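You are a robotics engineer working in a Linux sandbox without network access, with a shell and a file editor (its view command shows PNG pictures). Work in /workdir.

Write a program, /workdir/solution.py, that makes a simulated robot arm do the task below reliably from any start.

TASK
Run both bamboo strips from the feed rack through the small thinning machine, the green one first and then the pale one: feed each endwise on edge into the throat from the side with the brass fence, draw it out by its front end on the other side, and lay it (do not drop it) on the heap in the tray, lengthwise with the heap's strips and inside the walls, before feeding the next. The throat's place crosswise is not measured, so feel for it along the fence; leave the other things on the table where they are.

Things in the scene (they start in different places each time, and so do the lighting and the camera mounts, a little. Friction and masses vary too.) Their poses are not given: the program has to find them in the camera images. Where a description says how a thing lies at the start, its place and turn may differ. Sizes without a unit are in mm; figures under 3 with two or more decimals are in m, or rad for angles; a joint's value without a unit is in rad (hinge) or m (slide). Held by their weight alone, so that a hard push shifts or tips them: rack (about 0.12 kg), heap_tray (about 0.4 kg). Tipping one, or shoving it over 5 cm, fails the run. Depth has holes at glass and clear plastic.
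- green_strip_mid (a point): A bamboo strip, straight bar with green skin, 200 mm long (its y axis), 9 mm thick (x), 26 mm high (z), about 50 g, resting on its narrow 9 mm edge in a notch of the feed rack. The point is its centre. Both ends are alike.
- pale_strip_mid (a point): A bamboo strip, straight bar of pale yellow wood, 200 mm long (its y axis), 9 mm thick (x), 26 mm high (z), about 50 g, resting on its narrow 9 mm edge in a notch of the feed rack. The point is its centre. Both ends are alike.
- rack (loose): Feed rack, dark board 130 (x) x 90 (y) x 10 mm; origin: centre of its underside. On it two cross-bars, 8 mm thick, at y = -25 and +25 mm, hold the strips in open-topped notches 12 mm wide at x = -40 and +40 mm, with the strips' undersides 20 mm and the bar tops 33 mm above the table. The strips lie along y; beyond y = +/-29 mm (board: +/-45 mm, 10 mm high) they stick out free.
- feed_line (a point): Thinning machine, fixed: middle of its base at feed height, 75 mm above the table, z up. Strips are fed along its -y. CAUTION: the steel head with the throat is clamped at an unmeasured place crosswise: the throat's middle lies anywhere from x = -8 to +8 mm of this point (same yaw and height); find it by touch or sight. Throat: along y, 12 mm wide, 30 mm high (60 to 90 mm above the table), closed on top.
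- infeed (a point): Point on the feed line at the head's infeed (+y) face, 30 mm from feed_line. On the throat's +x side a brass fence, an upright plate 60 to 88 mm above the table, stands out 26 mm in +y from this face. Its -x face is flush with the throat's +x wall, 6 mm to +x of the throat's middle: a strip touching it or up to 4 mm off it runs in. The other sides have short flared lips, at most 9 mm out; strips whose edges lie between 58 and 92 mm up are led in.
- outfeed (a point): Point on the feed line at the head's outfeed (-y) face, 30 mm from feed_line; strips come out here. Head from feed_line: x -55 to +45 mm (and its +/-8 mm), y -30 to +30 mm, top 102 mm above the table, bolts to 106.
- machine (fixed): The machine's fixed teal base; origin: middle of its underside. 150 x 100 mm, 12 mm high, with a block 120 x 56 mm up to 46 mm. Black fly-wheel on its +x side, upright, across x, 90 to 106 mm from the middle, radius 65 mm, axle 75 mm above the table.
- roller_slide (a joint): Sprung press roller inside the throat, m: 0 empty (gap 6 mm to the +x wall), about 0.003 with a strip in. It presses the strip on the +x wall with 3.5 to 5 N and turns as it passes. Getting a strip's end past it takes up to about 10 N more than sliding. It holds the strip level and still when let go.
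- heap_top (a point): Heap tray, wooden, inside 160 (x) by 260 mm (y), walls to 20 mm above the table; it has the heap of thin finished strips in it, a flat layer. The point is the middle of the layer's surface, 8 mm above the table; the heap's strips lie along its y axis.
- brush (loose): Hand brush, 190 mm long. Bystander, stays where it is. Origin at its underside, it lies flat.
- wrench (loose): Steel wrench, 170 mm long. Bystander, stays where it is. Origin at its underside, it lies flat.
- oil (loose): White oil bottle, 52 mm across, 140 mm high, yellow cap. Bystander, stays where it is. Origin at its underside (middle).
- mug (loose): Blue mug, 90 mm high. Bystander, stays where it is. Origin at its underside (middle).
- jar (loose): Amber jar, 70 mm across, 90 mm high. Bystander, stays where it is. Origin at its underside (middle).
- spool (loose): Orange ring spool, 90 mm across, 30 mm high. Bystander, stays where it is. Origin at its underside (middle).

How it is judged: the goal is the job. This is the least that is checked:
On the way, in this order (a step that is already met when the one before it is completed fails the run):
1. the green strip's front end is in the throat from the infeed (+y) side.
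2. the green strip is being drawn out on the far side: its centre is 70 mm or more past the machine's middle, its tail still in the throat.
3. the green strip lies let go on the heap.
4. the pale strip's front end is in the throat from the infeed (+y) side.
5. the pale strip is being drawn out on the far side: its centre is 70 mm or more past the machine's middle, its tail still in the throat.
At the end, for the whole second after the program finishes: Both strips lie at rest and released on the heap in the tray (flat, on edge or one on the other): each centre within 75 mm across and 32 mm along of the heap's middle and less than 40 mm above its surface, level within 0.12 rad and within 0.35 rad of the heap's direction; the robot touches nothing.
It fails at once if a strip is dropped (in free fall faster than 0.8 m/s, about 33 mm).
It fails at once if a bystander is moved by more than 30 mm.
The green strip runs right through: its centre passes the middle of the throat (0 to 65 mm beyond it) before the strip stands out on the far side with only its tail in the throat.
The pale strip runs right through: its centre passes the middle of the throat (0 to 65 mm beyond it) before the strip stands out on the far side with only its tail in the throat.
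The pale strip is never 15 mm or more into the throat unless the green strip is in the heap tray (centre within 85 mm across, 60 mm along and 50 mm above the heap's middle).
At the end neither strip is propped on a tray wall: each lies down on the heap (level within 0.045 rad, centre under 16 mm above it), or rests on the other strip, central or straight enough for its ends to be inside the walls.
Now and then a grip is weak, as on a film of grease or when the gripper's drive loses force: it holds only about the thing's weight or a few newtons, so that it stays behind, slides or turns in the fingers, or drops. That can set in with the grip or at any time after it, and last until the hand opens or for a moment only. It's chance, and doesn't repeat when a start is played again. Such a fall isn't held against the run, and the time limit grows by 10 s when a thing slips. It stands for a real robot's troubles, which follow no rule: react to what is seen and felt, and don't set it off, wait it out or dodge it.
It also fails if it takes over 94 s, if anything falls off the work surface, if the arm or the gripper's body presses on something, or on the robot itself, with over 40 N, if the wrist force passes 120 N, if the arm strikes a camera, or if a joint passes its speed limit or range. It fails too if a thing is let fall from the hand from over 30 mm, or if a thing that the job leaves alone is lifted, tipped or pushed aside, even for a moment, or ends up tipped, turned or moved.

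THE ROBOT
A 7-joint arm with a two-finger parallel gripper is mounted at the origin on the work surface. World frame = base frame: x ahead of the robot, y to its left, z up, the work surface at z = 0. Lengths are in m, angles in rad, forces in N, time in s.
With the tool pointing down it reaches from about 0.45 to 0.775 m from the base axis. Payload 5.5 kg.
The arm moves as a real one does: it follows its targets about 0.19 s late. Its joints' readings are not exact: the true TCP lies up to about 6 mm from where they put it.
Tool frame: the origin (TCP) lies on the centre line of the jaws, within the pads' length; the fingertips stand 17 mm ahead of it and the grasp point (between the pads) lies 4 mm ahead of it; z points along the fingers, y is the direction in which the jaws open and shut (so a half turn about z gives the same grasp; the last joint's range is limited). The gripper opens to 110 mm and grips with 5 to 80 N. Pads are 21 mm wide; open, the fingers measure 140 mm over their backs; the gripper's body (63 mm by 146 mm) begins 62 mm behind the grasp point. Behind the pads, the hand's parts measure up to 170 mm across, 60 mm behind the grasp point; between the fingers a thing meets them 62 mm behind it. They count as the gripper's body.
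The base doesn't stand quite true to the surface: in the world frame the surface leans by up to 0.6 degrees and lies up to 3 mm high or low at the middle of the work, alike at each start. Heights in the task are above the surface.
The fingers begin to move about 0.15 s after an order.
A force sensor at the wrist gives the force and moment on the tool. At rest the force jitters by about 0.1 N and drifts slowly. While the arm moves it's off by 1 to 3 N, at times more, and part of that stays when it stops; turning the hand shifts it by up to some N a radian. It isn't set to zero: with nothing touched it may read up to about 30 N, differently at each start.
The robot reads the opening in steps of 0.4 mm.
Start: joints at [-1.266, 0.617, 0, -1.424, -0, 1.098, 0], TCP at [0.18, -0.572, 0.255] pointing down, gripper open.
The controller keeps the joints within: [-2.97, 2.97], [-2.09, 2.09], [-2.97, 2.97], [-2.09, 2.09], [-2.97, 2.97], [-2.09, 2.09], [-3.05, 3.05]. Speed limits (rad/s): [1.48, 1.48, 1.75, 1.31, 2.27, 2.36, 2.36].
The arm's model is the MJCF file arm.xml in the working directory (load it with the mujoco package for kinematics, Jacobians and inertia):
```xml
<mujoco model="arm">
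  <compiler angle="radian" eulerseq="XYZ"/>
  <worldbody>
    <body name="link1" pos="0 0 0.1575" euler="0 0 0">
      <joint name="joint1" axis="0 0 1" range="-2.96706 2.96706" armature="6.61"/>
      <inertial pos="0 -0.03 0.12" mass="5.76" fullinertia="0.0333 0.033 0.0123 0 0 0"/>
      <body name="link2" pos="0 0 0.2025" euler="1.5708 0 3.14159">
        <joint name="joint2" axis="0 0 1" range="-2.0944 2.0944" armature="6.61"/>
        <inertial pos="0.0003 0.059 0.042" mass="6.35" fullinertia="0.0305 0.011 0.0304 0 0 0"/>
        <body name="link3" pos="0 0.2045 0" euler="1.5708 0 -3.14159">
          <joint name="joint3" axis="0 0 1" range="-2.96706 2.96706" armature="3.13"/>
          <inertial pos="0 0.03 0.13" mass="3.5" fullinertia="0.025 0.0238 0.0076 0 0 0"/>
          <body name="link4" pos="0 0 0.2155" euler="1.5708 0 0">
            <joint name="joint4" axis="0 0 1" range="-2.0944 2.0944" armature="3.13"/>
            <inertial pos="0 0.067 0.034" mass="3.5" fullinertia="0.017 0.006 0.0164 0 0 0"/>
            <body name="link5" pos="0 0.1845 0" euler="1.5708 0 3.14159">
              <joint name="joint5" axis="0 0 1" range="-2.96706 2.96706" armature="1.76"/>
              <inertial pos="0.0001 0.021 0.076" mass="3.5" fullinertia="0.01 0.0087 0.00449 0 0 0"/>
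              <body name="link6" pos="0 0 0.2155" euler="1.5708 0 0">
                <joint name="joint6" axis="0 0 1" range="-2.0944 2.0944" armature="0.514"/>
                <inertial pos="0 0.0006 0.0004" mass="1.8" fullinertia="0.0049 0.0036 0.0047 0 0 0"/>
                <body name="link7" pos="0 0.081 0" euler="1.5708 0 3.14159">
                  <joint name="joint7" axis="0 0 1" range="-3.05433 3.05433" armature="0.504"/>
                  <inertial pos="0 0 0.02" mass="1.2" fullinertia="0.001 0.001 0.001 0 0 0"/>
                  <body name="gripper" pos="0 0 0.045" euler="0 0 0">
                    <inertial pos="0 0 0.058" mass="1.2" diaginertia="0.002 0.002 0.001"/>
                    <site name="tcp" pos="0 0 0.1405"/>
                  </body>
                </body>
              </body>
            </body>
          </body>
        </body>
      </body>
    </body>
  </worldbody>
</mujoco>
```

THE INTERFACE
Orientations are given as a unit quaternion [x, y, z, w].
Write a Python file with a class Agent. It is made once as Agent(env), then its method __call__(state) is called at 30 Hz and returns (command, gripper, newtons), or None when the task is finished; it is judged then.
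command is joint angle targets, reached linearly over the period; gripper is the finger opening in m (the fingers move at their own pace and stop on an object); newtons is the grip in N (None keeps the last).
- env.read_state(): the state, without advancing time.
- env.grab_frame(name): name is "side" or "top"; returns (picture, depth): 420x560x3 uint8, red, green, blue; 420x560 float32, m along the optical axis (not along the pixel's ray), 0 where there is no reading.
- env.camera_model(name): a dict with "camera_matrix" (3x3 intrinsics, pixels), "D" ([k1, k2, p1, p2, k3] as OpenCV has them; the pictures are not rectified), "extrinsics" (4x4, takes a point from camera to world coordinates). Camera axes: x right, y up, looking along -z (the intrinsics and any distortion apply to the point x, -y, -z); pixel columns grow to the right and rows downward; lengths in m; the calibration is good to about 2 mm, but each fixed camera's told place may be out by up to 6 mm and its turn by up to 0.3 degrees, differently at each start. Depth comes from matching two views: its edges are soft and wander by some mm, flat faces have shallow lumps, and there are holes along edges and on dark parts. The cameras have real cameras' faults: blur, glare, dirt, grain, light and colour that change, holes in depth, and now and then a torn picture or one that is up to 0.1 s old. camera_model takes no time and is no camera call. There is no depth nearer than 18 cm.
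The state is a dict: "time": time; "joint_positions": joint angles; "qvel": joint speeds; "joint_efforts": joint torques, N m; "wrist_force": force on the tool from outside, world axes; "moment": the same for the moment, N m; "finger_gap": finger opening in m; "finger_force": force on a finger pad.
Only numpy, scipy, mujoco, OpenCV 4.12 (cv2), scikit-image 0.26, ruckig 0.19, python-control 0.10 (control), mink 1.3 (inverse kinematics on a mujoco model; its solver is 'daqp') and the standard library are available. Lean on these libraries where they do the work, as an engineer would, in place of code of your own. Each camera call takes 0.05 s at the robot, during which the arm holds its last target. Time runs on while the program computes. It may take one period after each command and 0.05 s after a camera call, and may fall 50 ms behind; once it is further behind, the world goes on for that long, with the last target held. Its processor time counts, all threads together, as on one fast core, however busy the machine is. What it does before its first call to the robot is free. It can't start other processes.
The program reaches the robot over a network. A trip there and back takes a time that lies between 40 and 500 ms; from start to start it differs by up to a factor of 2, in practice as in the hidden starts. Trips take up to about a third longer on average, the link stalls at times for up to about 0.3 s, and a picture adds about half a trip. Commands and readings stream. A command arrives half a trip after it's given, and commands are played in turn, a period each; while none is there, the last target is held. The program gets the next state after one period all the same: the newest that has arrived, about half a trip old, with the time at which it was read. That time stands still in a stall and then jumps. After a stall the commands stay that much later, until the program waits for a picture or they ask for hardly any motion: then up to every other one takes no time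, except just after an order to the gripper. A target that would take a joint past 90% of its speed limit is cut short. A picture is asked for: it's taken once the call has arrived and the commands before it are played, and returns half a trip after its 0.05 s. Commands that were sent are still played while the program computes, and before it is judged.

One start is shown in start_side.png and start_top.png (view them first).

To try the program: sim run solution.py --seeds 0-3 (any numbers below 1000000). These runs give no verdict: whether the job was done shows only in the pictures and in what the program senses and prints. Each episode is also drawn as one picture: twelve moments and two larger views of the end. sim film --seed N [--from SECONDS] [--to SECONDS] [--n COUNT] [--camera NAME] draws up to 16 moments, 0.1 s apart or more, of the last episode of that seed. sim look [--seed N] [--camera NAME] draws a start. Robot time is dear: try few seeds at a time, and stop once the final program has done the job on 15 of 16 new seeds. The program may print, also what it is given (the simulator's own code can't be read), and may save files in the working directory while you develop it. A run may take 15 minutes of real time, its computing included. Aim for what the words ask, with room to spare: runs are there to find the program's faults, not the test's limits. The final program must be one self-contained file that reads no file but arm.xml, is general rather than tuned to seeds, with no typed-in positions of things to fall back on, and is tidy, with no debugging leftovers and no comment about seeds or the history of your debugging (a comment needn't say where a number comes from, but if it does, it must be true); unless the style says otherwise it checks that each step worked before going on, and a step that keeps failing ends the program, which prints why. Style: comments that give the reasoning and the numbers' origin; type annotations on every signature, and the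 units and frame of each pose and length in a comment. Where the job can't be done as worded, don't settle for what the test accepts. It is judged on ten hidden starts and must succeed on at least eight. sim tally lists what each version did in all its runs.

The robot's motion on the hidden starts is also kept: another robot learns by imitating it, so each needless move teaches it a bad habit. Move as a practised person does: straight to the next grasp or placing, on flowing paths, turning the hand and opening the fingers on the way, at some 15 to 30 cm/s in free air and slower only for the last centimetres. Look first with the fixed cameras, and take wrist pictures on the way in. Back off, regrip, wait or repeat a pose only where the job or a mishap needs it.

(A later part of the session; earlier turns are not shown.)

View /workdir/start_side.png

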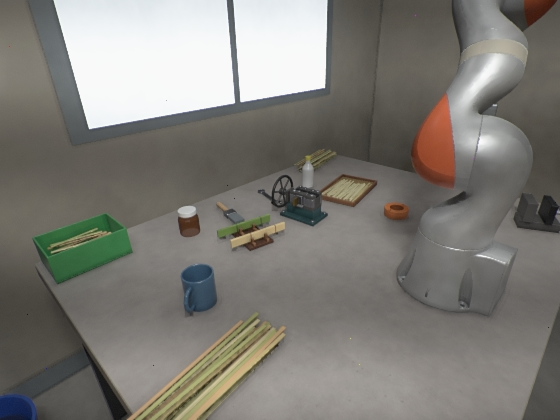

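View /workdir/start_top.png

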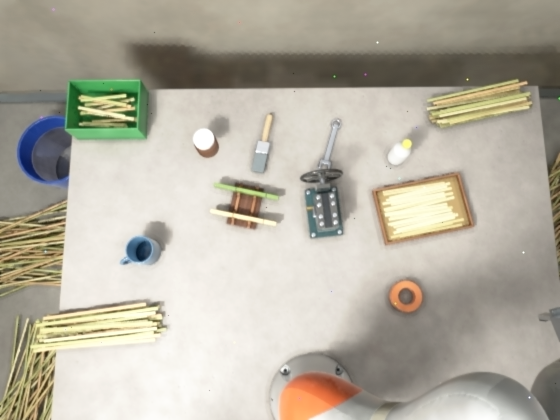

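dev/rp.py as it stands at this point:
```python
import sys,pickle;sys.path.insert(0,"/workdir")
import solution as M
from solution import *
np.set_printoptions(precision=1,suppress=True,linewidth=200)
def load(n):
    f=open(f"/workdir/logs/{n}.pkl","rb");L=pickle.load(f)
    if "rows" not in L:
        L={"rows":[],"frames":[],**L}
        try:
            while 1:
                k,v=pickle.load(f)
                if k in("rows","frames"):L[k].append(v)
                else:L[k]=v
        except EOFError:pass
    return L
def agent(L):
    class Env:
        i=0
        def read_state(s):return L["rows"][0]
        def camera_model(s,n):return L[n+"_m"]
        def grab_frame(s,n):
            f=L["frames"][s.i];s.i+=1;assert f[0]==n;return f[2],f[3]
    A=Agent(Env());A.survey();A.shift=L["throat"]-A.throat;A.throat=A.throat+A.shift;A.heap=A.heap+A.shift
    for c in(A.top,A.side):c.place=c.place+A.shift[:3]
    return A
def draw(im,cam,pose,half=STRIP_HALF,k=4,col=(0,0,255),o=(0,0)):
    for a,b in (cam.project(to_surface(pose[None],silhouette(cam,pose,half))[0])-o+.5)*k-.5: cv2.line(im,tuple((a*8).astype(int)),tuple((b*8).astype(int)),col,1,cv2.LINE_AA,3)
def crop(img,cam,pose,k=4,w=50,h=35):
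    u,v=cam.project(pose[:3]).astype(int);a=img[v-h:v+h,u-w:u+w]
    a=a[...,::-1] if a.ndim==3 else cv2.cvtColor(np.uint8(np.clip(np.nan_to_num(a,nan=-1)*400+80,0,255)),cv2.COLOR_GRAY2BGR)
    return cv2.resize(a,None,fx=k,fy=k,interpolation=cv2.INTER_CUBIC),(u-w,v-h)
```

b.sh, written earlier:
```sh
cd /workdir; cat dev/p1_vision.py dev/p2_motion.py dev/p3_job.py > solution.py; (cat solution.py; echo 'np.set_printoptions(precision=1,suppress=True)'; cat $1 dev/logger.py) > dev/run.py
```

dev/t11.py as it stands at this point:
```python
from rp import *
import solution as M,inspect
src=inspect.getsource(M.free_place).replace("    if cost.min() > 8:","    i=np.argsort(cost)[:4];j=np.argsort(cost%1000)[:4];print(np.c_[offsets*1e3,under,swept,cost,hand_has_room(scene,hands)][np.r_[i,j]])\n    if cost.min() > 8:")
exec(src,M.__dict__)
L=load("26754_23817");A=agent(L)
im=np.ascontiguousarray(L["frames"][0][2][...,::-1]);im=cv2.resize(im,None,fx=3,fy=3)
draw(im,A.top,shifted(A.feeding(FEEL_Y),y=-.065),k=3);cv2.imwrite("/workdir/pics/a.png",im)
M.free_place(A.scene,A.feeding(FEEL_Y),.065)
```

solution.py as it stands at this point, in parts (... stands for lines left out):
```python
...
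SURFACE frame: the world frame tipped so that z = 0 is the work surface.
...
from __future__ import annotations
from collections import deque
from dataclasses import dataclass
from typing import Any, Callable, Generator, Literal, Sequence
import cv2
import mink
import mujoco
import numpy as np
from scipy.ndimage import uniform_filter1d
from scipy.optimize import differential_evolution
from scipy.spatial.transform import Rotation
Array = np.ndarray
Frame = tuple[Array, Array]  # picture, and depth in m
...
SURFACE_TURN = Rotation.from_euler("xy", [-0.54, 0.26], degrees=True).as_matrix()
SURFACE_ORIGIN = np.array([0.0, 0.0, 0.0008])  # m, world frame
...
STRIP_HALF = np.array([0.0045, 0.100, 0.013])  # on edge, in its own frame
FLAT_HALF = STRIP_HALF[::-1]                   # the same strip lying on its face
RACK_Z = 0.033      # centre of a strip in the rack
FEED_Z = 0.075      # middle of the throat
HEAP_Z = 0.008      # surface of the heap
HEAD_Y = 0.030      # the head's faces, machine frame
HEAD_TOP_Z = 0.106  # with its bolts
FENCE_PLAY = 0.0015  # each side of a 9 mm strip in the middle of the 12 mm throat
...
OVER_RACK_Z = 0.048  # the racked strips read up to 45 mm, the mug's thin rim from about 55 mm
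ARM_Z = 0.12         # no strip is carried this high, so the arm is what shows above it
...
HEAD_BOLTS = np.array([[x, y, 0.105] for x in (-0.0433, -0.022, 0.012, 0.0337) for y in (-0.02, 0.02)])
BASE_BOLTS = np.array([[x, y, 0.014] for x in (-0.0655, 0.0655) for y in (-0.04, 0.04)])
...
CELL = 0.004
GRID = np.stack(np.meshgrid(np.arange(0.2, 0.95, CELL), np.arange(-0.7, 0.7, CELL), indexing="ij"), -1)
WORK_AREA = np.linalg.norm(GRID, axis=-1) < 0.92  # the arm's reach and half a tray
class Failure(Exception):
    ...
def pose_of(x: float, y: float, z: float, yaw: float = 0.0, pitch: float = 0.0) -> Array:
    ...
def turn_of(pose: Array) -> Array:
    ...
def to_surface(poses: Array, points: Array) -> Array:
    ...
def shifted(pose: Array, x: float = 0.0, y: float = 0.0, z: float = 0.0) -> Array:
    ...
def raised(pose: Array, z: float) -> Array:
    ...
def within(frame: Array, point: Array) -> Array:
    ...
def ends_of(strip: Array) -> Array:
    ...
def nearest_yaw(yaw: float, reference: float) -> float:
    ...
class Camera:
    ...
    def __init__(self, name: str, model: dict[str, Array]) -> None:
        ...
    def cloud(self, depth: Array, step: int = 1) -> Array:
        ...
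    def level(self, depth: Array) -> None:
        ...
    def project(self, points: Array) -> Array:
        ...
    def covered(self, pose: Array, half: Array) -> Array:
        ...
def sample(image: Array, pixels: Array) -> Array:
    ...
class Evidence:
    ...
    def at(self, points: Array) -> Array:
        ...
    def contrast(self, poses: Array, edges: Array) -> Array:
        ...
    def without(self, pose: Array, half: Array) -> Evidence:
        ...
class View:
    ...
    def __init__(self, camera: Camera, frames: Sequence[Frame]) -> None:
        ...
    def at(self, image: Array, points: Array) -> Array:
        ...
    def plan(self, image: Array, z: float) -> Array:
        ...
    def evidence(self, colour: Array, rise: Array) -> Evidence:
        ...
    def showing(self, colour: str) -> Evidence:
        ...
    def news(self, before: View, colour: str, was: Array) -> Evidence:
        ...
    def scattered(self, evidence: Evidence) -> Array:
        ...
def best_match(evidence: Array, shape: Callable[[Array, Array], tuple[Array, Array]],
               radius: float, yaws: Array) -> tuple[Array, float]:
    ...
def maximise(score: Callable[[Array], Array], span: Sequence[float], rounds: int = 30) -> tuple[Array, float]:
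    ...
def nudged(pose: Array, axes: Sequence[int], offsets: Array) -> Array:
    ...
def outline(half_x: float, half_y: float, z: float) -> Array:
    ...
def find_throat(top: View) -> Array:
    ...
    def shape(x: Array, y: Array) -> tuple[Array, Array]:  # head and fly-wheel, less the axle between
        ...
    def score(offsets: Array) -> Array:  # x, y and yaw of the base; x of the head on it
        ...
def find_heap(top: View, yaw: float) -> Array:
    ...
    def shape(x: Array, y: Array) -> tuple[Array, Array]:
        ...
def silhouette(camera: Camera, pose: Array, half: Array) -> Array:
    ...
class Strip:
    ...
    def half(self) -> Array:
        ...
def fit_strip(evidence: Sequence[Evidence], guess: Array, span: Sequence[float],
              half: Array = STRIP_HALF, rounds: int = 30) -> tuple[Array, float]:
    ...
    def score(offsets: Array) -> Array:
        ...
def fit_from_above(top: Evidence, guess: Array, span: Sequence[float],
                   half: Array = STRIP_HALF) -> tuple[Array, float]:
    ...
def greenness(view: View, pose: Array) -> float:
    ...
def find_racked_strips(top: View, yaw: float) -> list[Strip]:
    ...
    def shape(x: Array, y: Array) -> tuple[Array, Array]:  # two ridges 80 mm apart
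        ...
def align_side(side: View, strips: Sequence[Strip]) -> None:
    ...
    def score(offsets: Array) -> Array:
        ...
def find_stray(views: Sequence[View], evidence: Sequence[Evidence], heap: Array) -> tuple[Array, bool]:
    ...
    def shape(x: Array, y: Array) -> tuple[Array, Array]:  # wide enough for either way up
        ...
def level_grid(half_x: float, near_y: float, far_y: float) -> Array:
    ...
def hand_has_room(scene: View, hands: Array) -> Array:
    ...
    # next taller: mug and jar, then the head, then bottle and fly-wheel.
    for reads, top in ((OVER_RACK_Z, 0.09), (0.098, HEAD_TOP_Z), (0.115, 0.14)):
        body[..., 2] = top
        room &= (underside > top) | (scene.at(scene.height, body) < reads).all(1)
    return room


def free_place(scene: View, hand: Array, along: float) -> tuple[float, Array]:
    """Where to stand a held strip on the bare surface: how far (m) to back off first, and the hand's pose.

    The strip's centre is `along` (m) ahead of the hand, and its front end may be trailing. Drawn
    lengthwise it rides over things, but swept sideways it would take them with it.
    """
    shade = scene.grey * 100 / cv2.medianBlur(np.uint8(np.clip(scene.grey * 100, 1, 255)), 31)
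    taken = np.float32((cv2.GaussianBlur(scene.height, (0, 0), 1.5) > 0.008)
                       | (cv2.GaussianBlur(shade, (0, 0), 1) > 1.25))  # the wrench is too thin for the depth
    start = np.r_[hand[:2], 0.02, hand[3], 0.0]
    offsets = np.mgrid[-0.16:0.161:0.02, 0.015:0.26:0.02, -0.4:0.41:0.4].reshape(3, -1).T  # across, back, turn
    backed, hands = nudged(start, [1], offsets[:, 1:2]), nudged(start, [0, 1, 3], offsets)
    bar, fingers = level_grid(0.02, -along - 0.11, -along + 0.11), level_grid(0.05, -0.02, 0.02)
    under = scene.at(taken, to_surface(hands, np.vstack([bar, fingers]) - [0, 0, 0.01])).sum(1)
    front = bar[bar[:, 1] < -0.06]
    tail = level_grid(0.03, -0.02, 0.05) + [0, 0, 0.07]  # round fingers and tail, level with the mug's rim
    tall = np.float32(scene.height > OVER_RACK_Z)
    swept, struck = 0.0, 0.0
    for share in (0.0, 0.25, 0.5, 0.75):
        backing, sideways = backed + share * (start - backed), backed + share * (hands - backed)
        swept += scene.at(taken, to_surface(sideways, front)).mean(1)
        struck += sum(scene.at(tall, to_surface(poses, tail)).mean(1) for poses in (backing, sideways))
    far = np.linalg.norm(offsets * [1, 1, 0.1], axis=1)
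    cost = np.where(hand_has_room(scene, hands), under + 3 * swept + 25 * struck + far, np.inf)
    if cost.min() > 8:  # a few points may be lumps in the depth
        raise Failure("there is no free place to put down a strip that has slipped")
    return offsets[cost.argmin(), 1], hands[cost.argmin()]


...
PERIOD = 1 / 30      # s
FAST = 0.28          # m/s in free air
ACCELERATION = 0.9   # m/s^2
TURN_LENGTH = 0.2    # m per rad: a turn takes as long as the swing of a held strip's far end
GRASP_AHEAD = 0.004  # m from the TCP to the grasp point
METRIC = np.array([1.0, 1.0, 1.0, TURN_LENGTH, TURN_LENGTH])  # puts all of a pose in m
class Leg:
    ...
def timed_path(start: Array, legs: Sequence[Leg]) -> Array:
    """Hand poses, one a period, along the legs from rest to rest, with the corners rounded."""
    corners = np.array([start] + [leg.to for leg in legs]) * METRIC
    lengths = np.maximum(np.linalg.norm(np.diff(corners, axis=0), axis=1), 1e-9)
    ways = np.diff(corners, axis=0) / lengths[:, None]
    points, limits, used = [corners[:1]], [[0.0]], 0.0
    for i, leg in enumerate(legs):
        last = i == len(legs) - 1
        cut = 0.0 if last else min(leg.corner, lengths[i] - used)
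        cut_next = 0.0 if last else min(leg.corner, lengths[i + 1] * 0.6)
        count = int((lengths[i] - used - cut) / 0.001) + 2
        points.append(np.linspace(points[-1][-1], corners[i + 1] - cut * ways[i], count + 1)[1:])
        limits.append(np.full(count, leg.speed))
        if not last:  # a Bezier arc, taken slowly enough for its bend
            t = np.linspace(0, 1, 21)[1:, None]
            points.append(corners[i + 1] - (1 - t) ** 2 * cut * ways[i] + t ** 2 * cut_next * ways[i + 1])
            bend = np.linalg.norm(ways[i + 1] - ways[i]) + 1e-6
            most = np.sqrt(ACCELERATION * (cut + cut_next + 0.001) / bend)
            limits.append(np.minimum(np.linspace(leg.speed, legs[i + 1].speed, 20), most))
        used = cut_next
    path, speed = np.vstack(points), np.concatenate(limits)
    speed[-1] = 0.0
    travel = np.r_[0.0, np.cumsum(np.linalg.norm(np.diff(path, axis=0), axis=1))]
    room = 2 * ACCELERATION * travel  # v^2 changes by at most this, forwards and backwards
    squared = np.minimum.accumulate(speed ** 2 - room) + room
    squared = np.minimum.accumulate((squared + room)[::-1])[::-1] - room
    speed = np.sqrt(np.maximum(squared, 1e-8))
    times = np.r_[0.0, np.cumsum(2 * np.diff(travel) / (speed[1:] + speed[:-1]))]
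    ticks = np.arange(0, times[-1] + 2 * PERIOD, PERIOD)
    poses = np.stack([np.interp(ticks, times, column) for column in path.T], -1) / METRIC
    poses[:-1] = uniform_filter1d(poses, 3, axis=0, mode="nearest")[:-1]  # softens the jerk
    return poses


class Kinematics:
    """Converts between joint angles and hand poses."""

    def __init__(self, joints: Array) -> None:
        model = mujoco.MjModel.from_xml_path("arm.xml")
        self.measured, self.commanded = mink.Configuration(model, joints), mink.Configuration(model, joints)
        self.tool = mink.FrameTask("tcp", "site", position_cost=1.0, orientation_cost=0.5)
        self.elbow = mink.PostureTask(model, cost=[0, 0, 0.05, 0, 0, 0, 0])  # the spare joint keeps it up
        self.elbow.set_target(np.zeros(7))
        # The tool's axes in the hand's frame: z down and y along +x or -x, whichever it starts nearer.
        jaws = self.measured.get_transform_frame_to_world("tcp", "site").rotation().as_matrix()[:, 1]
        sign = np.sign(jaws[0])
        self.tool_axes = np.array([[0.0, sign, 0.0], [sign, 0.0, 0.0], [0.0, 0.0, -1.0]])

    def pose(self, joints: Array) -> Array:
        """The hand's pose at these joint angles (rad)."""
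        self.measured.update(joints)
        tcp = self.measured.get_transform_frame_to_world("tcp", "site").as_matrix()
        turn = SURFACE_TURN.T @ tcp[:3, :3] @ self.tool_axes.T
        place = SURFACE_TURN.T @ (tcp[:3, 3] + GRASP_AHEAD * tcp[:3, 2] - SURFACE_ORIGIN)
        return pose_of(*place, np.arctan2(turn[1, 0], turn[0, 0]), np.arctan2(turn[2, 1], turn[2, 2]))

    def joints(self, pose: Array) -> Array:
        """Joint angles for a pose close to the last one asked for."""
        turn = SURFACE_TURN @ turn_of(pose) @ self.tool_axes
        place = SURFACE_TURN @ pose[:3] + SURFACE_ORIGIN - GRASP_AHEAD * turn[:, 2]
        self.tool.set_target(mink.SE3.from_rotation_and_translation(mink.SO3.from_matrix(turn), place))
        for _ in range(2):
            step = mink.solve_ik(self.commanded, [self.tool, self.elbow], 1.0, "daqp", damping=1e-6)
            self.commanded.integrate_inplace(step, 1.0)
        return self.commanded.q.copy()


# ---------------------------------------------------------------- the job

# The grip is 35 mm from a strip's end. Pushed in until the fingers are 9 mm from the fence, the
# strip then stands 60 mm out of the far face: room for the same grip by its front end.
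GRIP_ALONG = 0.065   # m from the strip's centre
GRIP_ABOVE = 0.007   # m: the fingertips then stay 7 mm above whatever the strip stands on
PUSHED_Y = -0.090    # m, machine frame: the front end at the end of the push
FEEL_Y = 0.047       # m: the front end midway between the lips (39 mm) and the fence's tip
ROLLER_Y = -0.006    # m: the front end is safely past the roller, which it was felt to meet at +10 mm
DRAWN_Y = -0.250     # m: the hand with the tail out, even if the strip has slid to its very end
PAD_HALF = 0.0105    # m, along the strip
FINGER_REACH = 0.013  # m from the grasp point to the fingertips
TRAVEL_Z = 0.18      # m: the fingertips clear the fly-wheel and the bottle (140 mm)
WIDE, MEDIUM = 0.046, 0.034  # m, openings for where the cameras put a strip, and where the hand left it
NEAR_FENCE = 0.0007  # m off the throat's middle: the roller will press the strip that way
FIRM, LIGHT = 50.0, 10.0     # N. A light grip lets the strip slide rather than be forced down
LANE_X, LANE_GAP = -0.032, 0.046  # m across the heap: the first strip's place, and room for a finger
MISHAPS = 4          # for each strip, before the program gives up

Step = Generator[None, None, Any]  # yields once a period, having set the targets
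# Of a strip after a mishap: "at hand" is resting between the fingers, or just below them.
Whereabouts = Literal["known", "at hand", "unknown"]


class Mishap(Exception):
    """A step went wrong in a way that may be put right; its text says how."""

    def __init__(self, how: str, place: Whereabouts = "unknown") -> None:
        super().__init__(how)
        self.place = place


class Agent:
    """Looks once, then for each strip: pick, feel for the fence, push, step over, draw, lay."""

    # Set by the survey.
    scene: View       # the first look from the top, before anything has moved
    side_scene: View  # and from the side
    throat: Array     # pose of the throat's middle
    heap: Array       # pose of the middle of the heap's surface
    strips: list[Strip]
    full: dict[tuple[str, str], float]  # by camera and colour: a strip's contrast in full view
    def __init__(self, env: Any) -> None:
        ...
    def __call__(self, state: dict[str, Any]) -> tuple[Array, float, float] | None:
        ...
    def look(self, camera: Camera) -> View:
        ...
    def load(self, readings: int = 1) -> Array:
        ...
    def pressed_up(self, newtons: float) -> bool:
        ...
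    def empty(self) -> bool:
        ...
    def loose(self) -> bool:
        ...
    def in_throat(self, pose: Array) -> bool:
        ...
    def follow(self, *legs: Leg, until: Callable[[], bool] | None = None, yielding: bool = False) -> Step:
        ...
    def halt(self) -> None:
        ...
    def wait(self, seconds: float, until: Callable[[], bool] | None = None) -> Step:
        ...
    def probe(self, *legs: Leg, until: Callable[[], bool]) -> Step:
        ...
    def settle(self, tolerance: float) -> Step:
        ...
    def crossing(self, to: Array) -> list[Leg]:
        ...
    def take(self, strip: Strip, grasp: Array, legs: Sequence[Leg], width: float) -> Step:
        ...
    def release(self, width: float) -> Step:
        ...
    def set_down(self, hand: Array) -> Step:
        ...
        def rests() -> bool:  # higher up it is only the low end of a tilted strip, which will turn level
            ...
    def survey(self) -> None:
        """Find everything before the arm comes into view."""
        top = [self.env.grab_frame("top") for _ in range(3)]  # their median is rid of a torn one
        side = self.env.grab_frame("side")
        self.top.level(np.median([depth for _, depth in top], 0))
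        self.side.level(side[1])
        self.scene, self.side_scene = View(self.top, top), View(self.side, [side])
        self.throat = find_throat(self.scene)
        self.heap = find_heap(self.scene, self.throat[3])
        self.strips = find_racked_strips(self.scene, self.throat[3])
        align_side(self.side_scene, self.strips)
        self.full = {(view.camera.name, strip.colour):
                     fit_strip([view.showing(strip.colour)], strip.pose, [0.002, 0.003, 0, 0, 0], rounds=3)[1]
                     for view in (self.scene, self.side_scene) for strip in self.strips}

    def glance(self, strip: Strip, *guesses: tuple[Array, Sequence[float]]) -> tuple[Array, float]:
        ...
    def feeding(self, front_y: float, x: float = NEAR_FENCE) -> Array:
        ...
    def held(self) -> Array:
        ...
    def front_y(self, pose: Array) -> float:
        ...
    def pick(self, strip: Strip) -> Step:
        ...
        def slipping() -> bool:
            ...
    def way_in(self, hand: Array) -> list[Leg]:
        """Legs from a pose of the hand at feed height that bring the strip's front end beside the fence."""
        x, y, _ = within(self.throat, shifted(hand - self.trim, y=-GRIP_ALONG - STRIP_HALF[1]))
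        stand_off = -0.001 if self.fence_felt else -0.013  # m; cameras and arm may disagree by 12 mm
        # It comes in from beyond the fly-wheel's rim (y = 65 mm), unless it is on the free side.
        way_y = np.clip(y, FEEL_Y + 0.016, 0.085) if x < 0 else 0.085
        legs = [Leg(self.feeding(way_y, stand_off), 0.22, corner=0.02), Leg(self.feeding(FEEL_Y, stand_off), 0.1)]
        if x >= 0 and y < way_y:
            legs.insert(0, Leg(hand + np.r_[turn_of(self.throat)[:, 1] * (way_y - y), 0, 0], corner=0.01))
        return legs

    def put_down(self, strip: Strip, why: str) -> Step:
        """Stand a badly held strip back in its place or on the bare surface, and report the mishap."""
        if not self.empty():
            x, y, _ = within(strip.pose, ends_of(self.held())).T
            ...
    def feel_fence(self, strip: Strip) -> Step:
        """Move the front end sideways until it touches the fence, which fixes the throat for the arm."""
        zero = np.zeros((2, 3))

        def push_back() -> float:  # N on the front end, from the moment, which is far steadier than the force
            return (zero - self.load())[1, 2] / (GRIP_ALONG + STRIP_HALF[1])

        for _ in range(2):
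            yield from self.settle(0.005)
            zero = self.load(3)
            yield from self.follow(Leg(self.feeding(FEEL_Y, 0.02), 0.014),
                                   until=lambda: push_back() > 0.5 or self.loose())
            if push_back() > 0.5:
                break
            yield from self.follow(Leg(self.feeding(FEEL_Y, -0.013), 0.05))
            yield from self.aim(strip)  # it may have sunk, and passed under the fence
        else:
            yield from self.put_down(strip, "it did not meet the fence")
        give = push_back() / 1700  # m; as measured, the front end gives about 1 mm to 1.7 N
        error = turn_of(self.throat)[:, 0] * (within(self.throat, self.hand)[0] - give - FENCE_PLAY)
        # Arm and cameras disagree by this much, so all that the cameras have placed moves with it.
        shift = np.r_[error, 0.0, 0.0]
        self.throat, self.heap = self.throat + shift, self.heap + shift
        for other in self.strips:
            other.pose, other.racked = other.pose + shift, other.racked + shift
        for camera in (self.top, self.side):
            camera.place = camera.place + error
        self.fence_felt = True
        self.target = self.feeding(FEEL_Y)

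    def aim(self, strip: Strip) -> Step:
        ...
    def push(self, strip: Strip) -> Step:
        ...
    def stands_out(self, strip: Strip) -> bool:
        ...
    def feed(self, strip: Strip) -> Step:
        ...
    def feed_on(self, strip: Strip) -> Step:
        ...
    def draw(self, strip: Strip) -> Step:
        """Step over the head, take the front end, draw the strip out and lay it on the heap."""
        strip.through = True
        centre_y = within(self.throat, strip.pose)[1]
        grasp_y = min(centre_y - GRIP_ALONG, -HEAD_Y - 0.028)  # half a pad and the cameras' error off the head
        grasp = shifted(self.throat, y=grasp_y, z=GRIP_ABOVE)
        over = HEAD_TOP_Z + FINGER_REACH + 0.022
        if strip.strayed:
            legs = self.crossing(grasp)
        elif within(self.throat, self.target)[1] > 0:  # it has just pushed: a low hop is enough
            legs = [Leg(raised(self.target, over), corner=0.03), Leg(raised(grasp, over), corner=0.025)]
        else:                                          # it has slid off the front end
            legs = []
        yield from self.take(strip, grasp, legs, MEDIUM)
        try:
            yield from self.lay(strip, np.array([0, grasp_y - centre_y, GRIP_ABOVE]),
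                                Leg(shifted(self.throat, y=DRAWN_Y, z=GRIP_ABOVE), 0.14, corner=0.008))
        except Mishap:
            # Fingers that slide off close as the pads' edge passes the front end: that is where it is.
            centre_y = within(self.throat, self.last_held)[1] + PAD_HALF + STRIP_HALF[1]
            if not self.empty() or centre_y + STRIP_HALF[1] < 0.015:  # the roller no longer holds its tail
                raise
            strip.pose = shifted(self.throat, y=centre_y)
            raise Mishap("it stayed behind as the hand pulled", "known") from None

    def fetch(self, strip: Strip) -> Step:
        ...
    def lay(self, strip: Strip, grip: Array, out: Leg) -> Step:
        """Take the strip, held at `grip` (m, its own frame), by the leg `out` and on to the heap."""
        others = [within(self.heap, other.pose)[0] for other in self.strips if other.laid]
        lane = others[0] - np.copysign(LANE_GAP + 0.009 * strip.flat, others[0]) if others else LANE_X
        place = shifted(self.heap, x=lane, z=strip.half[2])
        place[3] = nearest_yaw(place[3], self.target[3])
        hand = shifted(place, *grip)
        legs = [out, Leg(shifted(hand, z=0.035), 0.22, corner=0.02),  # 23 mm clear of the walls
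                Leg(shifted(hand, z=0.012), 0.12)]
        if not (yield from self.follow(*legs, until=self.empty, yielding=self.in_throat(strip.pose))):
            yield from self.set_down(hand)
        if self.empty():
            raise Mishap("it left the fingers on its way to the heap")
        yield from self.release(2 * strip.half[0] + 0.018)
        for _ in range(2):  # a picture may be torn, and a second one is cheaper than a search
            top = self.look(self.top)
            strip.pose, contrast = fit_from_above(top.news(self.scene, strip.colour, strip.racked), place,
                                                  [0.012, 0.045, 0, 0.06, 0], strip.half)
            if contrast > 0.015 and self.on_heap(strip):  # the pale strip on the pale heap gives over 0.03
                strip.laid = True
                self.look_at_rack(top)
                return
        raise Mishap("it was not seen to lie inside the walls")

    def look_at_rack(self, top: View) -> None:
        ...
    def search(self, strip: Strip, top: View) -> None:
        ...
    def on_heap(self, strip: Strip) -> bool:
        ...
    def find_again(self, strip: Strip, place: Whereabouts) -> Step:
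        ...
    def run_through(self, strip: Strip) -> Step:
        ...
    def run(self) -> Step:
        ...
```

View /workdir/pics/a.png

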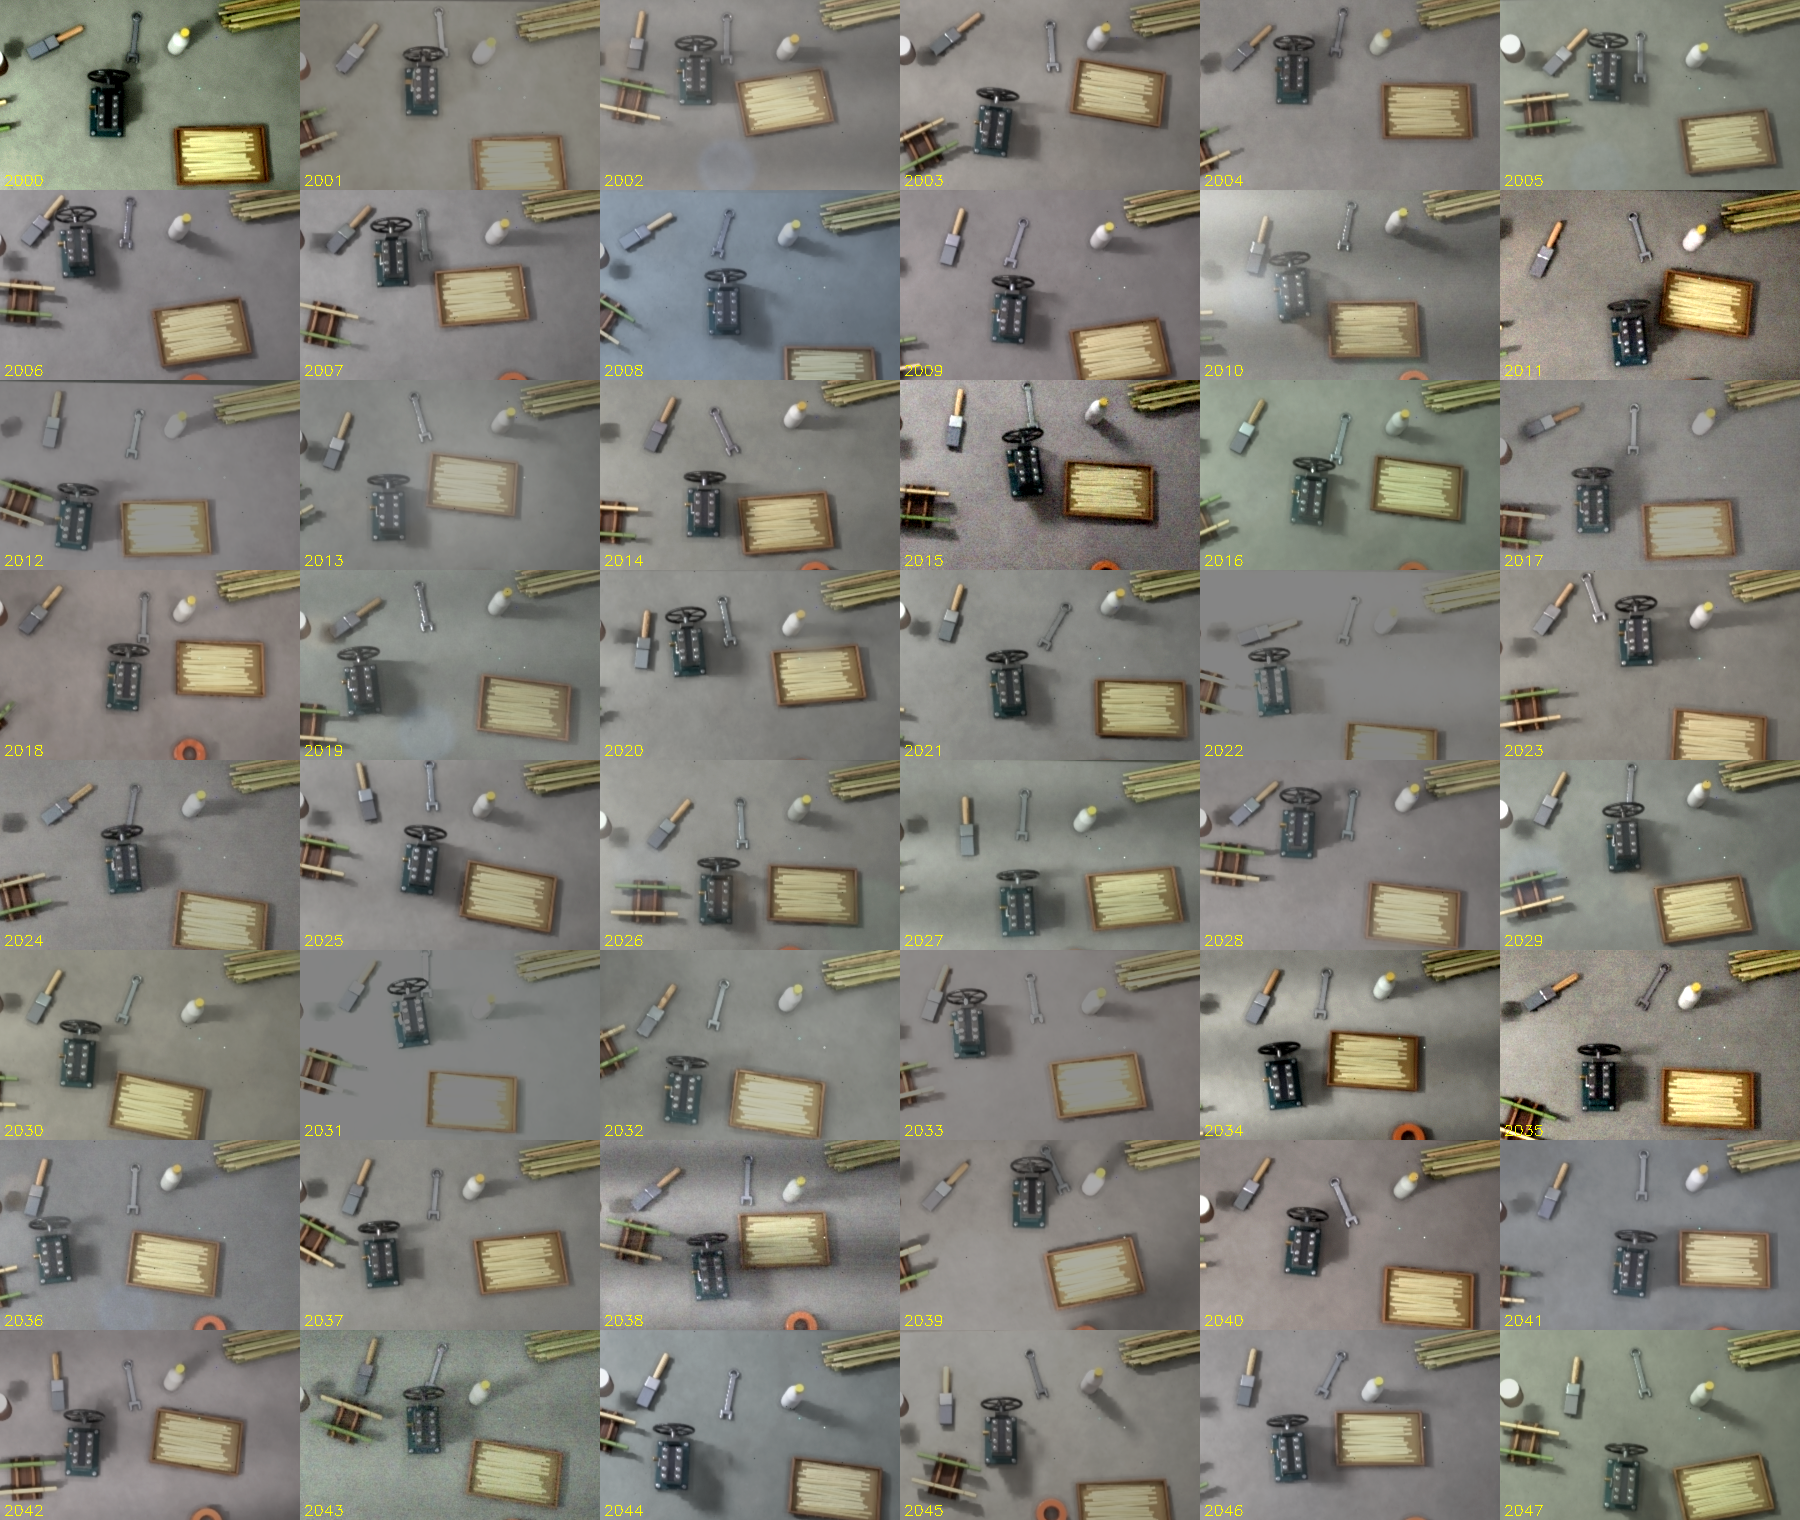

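```bash
cd /workdir && python - <<'E'
import cv2,numpy as np
T=[]
for s in range(2000,2048):
    a=cv2.imread(f"dev/looks/{s}.png")[110:300,70:370];a=np.uint8(np.clip(a*(130/np.median(a)),0,255));cv2.putText(a,str(s),(253,185),0,.5,(0,255,255),1);T.append(a)
cv2.imwrite("pics/a.png",np.vstack([np.hstack(T[i:i+6]) for i in range(0,48,6)]))
E
```

View /workdir/pics/a.png

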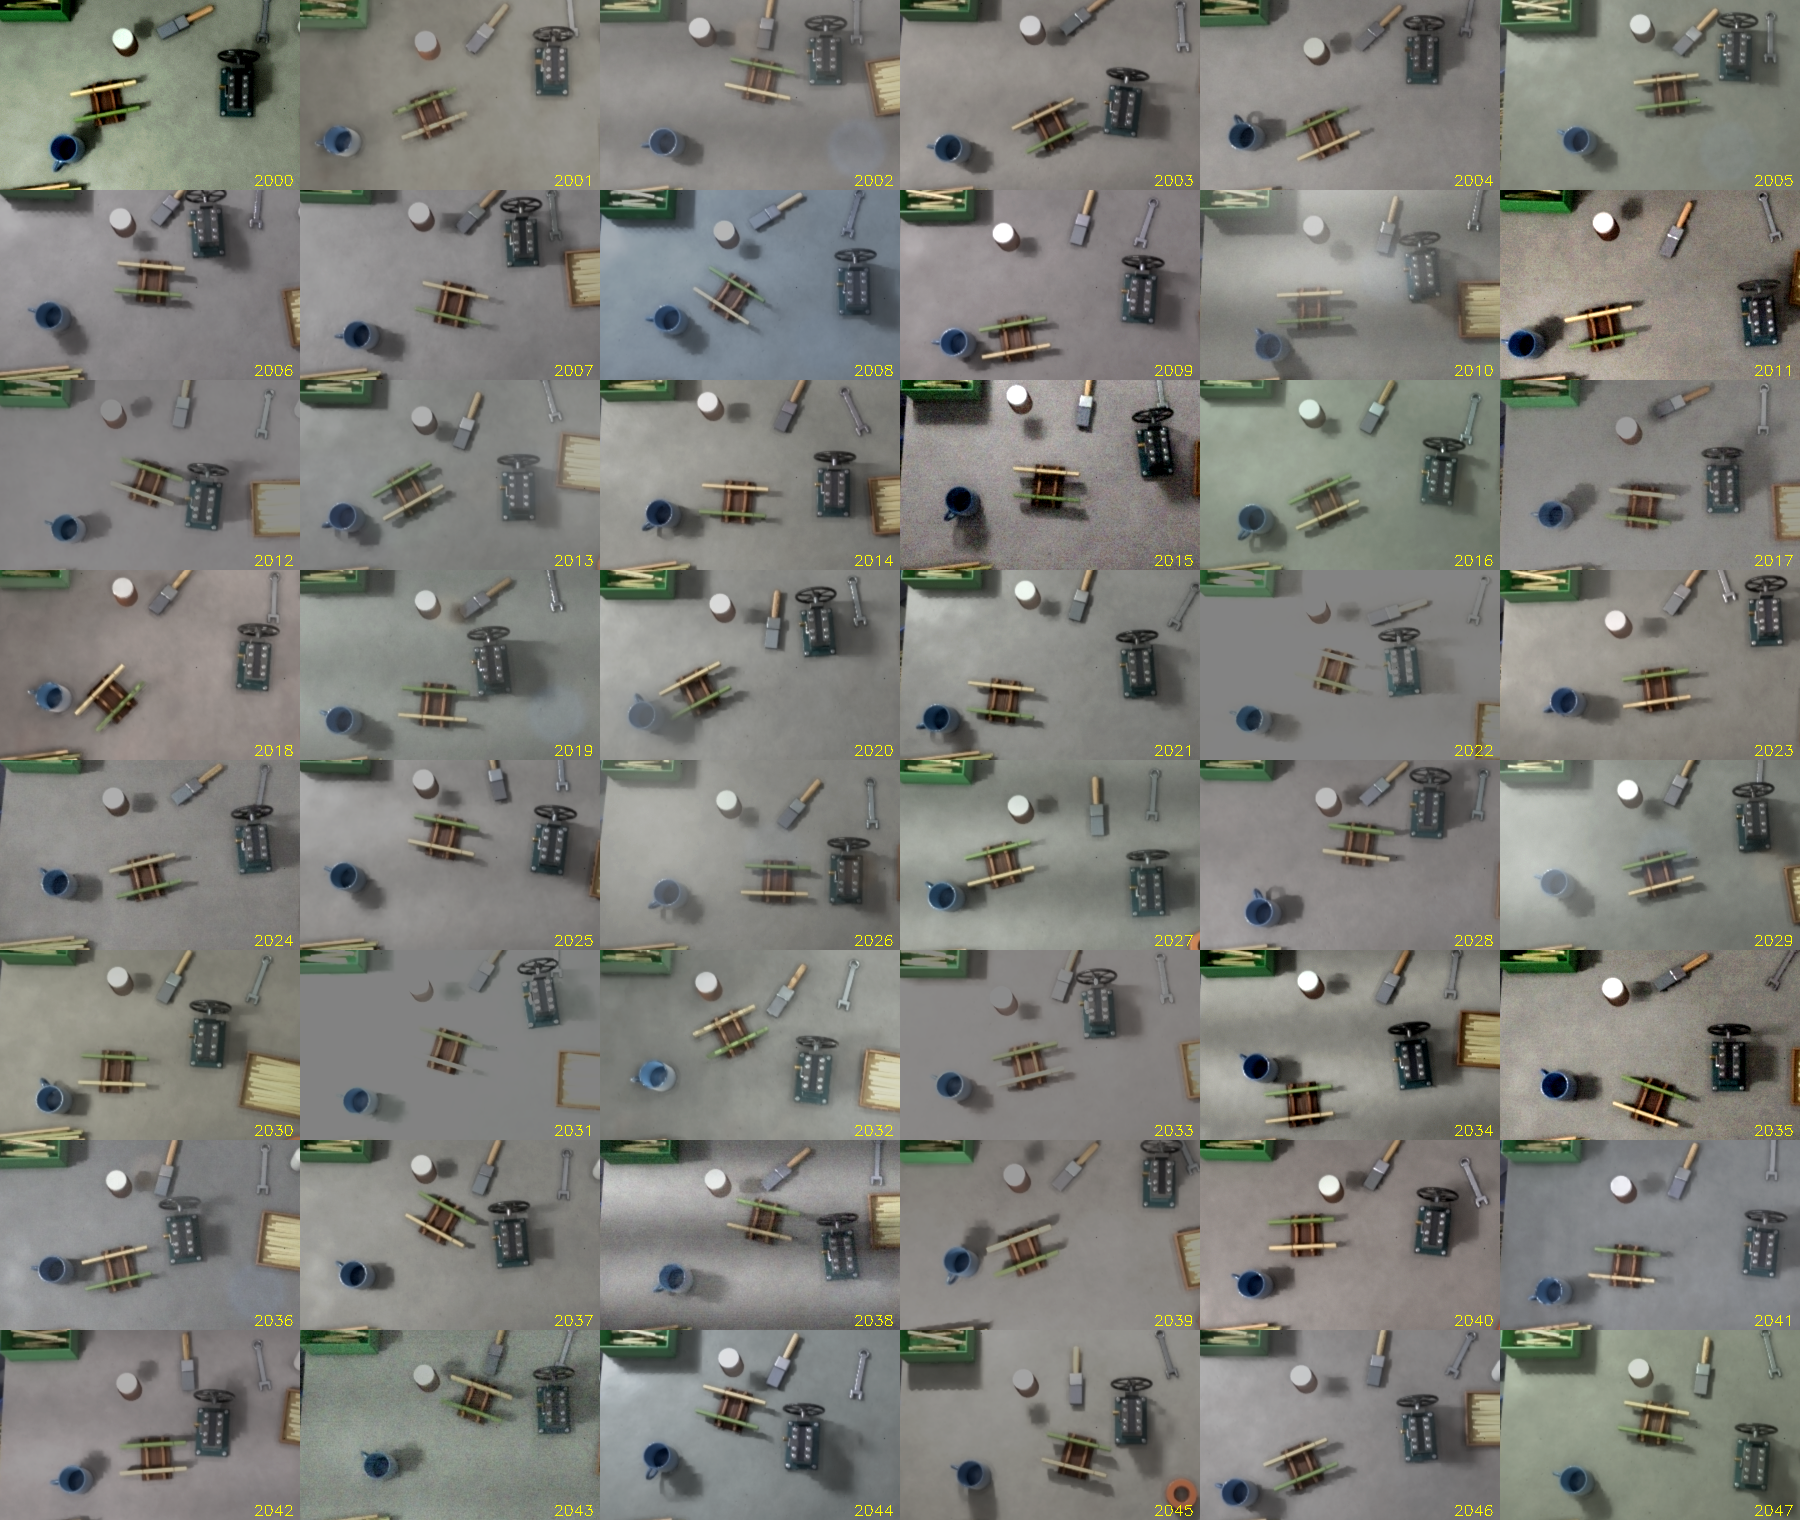

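```bash
cd /workdir && python - <<'E'
p='dev/p1_vision.py';s=open(p).read()
s=s.replace('''def free_place(''','''def clearance(tall: Array, way: Sequence[Array], along: float) -> float:
    """How near (m, in plan) fingers and strip come to the points (n, 3) as the hand goes from pose to pose.

    The strip's centre is `along` (m) ahead of the hand. The first pose, which is given, does not count.
    """
    nearest = np.inf
    for hand in np.vstack([np.linspace(a, b, 9)[1:] for a, b in zip(way, way[1:])]):
        points = within(hand, tall)[:, :2]
        for middle, half in (([0, -along], STRIP_HALF[:2]), ([0, 0], [0.02, 0.012])):  # strip, shut fingers
            outside = np.maximum(abs(points - middle) - half, 0)
            nearest = np.linalg.norm(outside, axis=1).min(initial=nearest)
    return nearest


def free_place(''')
open(p,'w').write(s)
p='dev/p3_job.py';s=open(p).read()
s=s.replace('''            legs.insert(0, Leg(hand + np.r_[turn_of(self.throat)[:, 1] * (way_y - y), 0, 0], corner=0.01))
        return legs
''','''            legs.insert(0, Leg(hand + np.r_[turn_of(self.throat)[:, 1] * (way_y - y), 0, 0], corner=0.01))
        # The jar may stand just behind the tail's place. Then the strip comes in sideways, close along the head.
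        ways = [legs] + [[Leg(self.feeding(FEEL_Y + 0.008, side), 0.22, corner=0.015), legs[-1]]
                         for side in (-0.04, -0.08) if x < -0.015]
        room = [min(clearance(self.tall, [hand] + [leg.to for leg in way], GRIP_ALONG), 0.03) for way in ways]
        return next(way for way, own in zip(ways, room) if own > max(room) - 0.002)  # the most direct one
''')
s=s.replace('''    strips: list[Strip]
''','''    tall: Array       # points (n, 3) of the things on the infeed side that a carried strip could strike, m
    strips: list[Strip]
''')
s=s.replace('''        self.strips = find_racked''','''        points = self.top.cloud(self.scene.depth)[(self.scene.height > OVER_RACK_Z) & ~self.scene.arm]
        self.tall = points[(abs(within(self.throat, points)[:, :2] - [0.0, 0.35]) < [0.3, 0.23]).all(1)]
        self.strips = find_racked''')
s=s.replace('''        self.throat, self.heap = self.throat + shift, self.heap + shift
''','''        self.throat, self.heap, self.tall = self.throat + shift, self.heap + shift, self.tall + error
''')
s=s.replace('''        grasp = shifted(self.throat, y=grasp_y, z=GRIP_ABOVE)
''','''        line = np.array([shifted(self.throat, y=y, z=GRIP_ABOVE) for y in (-0.15, DRAWN_Y)])
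        above = GRIP_ABOVE if hand_has_room(self.scene, line).all() else GRIP_HIGH
        grasp = shifted(self.throat, y=grasp_y, z=above)
''')
s=s.replace('''np.array([0, grasp_y - centre_y, GRIP_ABOVE]),
                                Leg(shifted(self.throat, y=DRAWN_Y, z=GRIP_ABOVE)''','''np.array([0, grasp_y - centre_y, above]),
                                Leg(shifted(self.throat, y=DRAWN_Y, z=above)''')
s=s.replace('''PUSHED_Y = -0.090''','''GRIP_HIGH = 0.014    # m: by its top half, so that the gripper's body passes 11 mm over the bottle, not 4
PUSHED_Y = -0.090''')
s=s.replace('''        legs = [out, Leg(shifted(hand, z=0.035), 0.22, corner=0.02),  # 23 mm clear of the walls
                Leg(shifted(hand, z=0.012), 0.12)]
''','''        over = shifted(hand, z=0.035)  # 23 mm clear of the walls
        if not hand_has_room(self.scene, np.linspace(out.to, over, 4)[:3]).all():
            over[2] = max(over[2], out.to[2])  # it may not sink on the way
        legs = [out, Leg(over, 0.22, corner=0.02), Leg(shifted(hand, z=0.012), 0.12)]
''')
open(p,'w').write(s)
E
sh dev/b.sh; python -m pyflakes solution.py; awk 'length>120{print FNR}' solution.py; cat > dev/t16.py <<'E'
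from rp import *
import time
for n in sys.argv[1:]:
    L=load(n);A=agent(L);o=[]
    for s in A.strips:
        g=raised(shifted(s.pose+A.shift,y=GRIP_ALONG),.082);t=time.process_time();w=A.way_in(g);t=time.process_time()-t
        o.append((within(A.throat,w[0].to)[:2]*1e3-[0,165],round(clearance(A.tall,[g]+[l.to for l in w],.065)*1e3),round(t,3)))
    line=np.array([shifted(A.throat,y=y,z=.007) for y in(-.15,-.25)])
    P=within(A.throat,A.top.cloud(A.scene.depth)[(A.scene.height>.115)&(A.scene.height<.16)]);P=P[(P[:,1]<-.09)&(P[:,0]>0)&(P[:,1]>-.5)]
    J=within(A.throat,A.tall[A.tall[:,2]>.08]);J=J[J[:,0]>-.07]
    print(n,len(A.tall),*o,hand_has_room(A.scene,line),"bottle",P.mean(0)*1e3,"jar",np.median(J,0)*1e3)
E
python dev/t16.py 28071_22737 28071_22734 27756_14050 27394_8267 27186_5686 26754_23815 26754_23812 26754_23817 25144_13042 26900_30854 27394_8262 27394_8268 28619_31637 28619_31638
```

```text
28071_22737 972 (array([-13. ,  80.5]), 189, 0.002) (array([-13.,  63.]), 192, 0.006) [ True  True] bottle [ 285.5 -298.    50.7] jar [196.7 361.   14.4]
28071_22734 1125 (array([-13.,  85.]), 93, 0.006) (array([-13.,  85.]), 93, 0.006) [ True  True] bottle [ 160.9 -261.    51.5] jar [ 69.1 378.7  13.2]
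27756_14050 1040 (array([-13.,  85.]), 82, 0.002) (array([-13.,  85.]), 133, 0.002) [ True False] bottle [  98.3 -277.7   50.4] jar [196.1 289.5  11.4]
27394_8267 949 (array([-13.,  85.]), 59, 0.005) (array([-13.,  85.]), 95, 0.005) [ True  True] bottle [ 170.8 -253.5   48.9] jar [ 79.2 381.2   9.4]
27186_5686 648 (array([-13.,  85.]), 99, 0.002) (array([-13.,  85.]), 50, 0.004) [ True  True] bottle [ 176.5 -404.4   51.2] jar [262.9 217.5  14.1]
26754_23815 679 (array([-13.,  85.]), 81, 0.002) (array([-13.,  85.]), 135, 0.002) [ True  True] bottle [ 243.6 -212.    52.6] jar [267.8 397.6  15.2]
26754_23812 655 (array([-13.,  85.]), 61, 0.002) (array([-13.,  85.]), 69, 0.001) [ True  True] bottle [ 187.9 -219.6   54.7] jar [228.9 378.1  16.4]
26754_23817 1240 (array([-13.,  63.]), 58, 0.006) (array([-13.,  85.]), 45, 0.006) [ True  True] bottle [ 190.  -317.1   55. ] jar [ 71.5 302.9  14.8]
25144_13042 659 (array([-13.,  85.]), 58, 0.002) (array([-13.,  85.]), 65, 0.001) [ True  True] bottle [ 189.7 -220.3   54.3] jar [224.7 377.   16.9]
26900_30854 636 (array([-13.,  85.]), 169, 0.004) (array([-13.,  85.]), 151, 0.004) [ True  True] bottle [ 287.5 -257.7   53.2] jar [257.9 284.6  14. ]
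27394_8262 637 (array([-13.,  85.]), 128, 0.004) (array([-13.,  85.]), 165, 0.001) [ True  True] bottle [ 297.4 -292.7   53. ] jar [265.2 385.8  16.3]
27394_8268 1257 (array([-13. ,  76.1]), 83, 0.006) (array([-13. ,  70.3]), 87, 0.006) [ True  True] bottle [ 246.8 -260.8   50.4] jar [ 92.1 322.8  15.3]
28619_31637 1079 (array([-13.,  85.]), 121, 0.006) (array([-13. ,  78.6]), 107, 0.006) [ True False] bottle [  71.5 -307.7   53.8] jar [170.3 347.1  16.2]
28619_31638 934 (array([-13.,  85.]), 66, 0.002) (array([-13.,  85.]), 115, 0.002) [ True  True] bottle [ 173.6 -262.8   48. ] jar [147.7 401.3   8.7]
```

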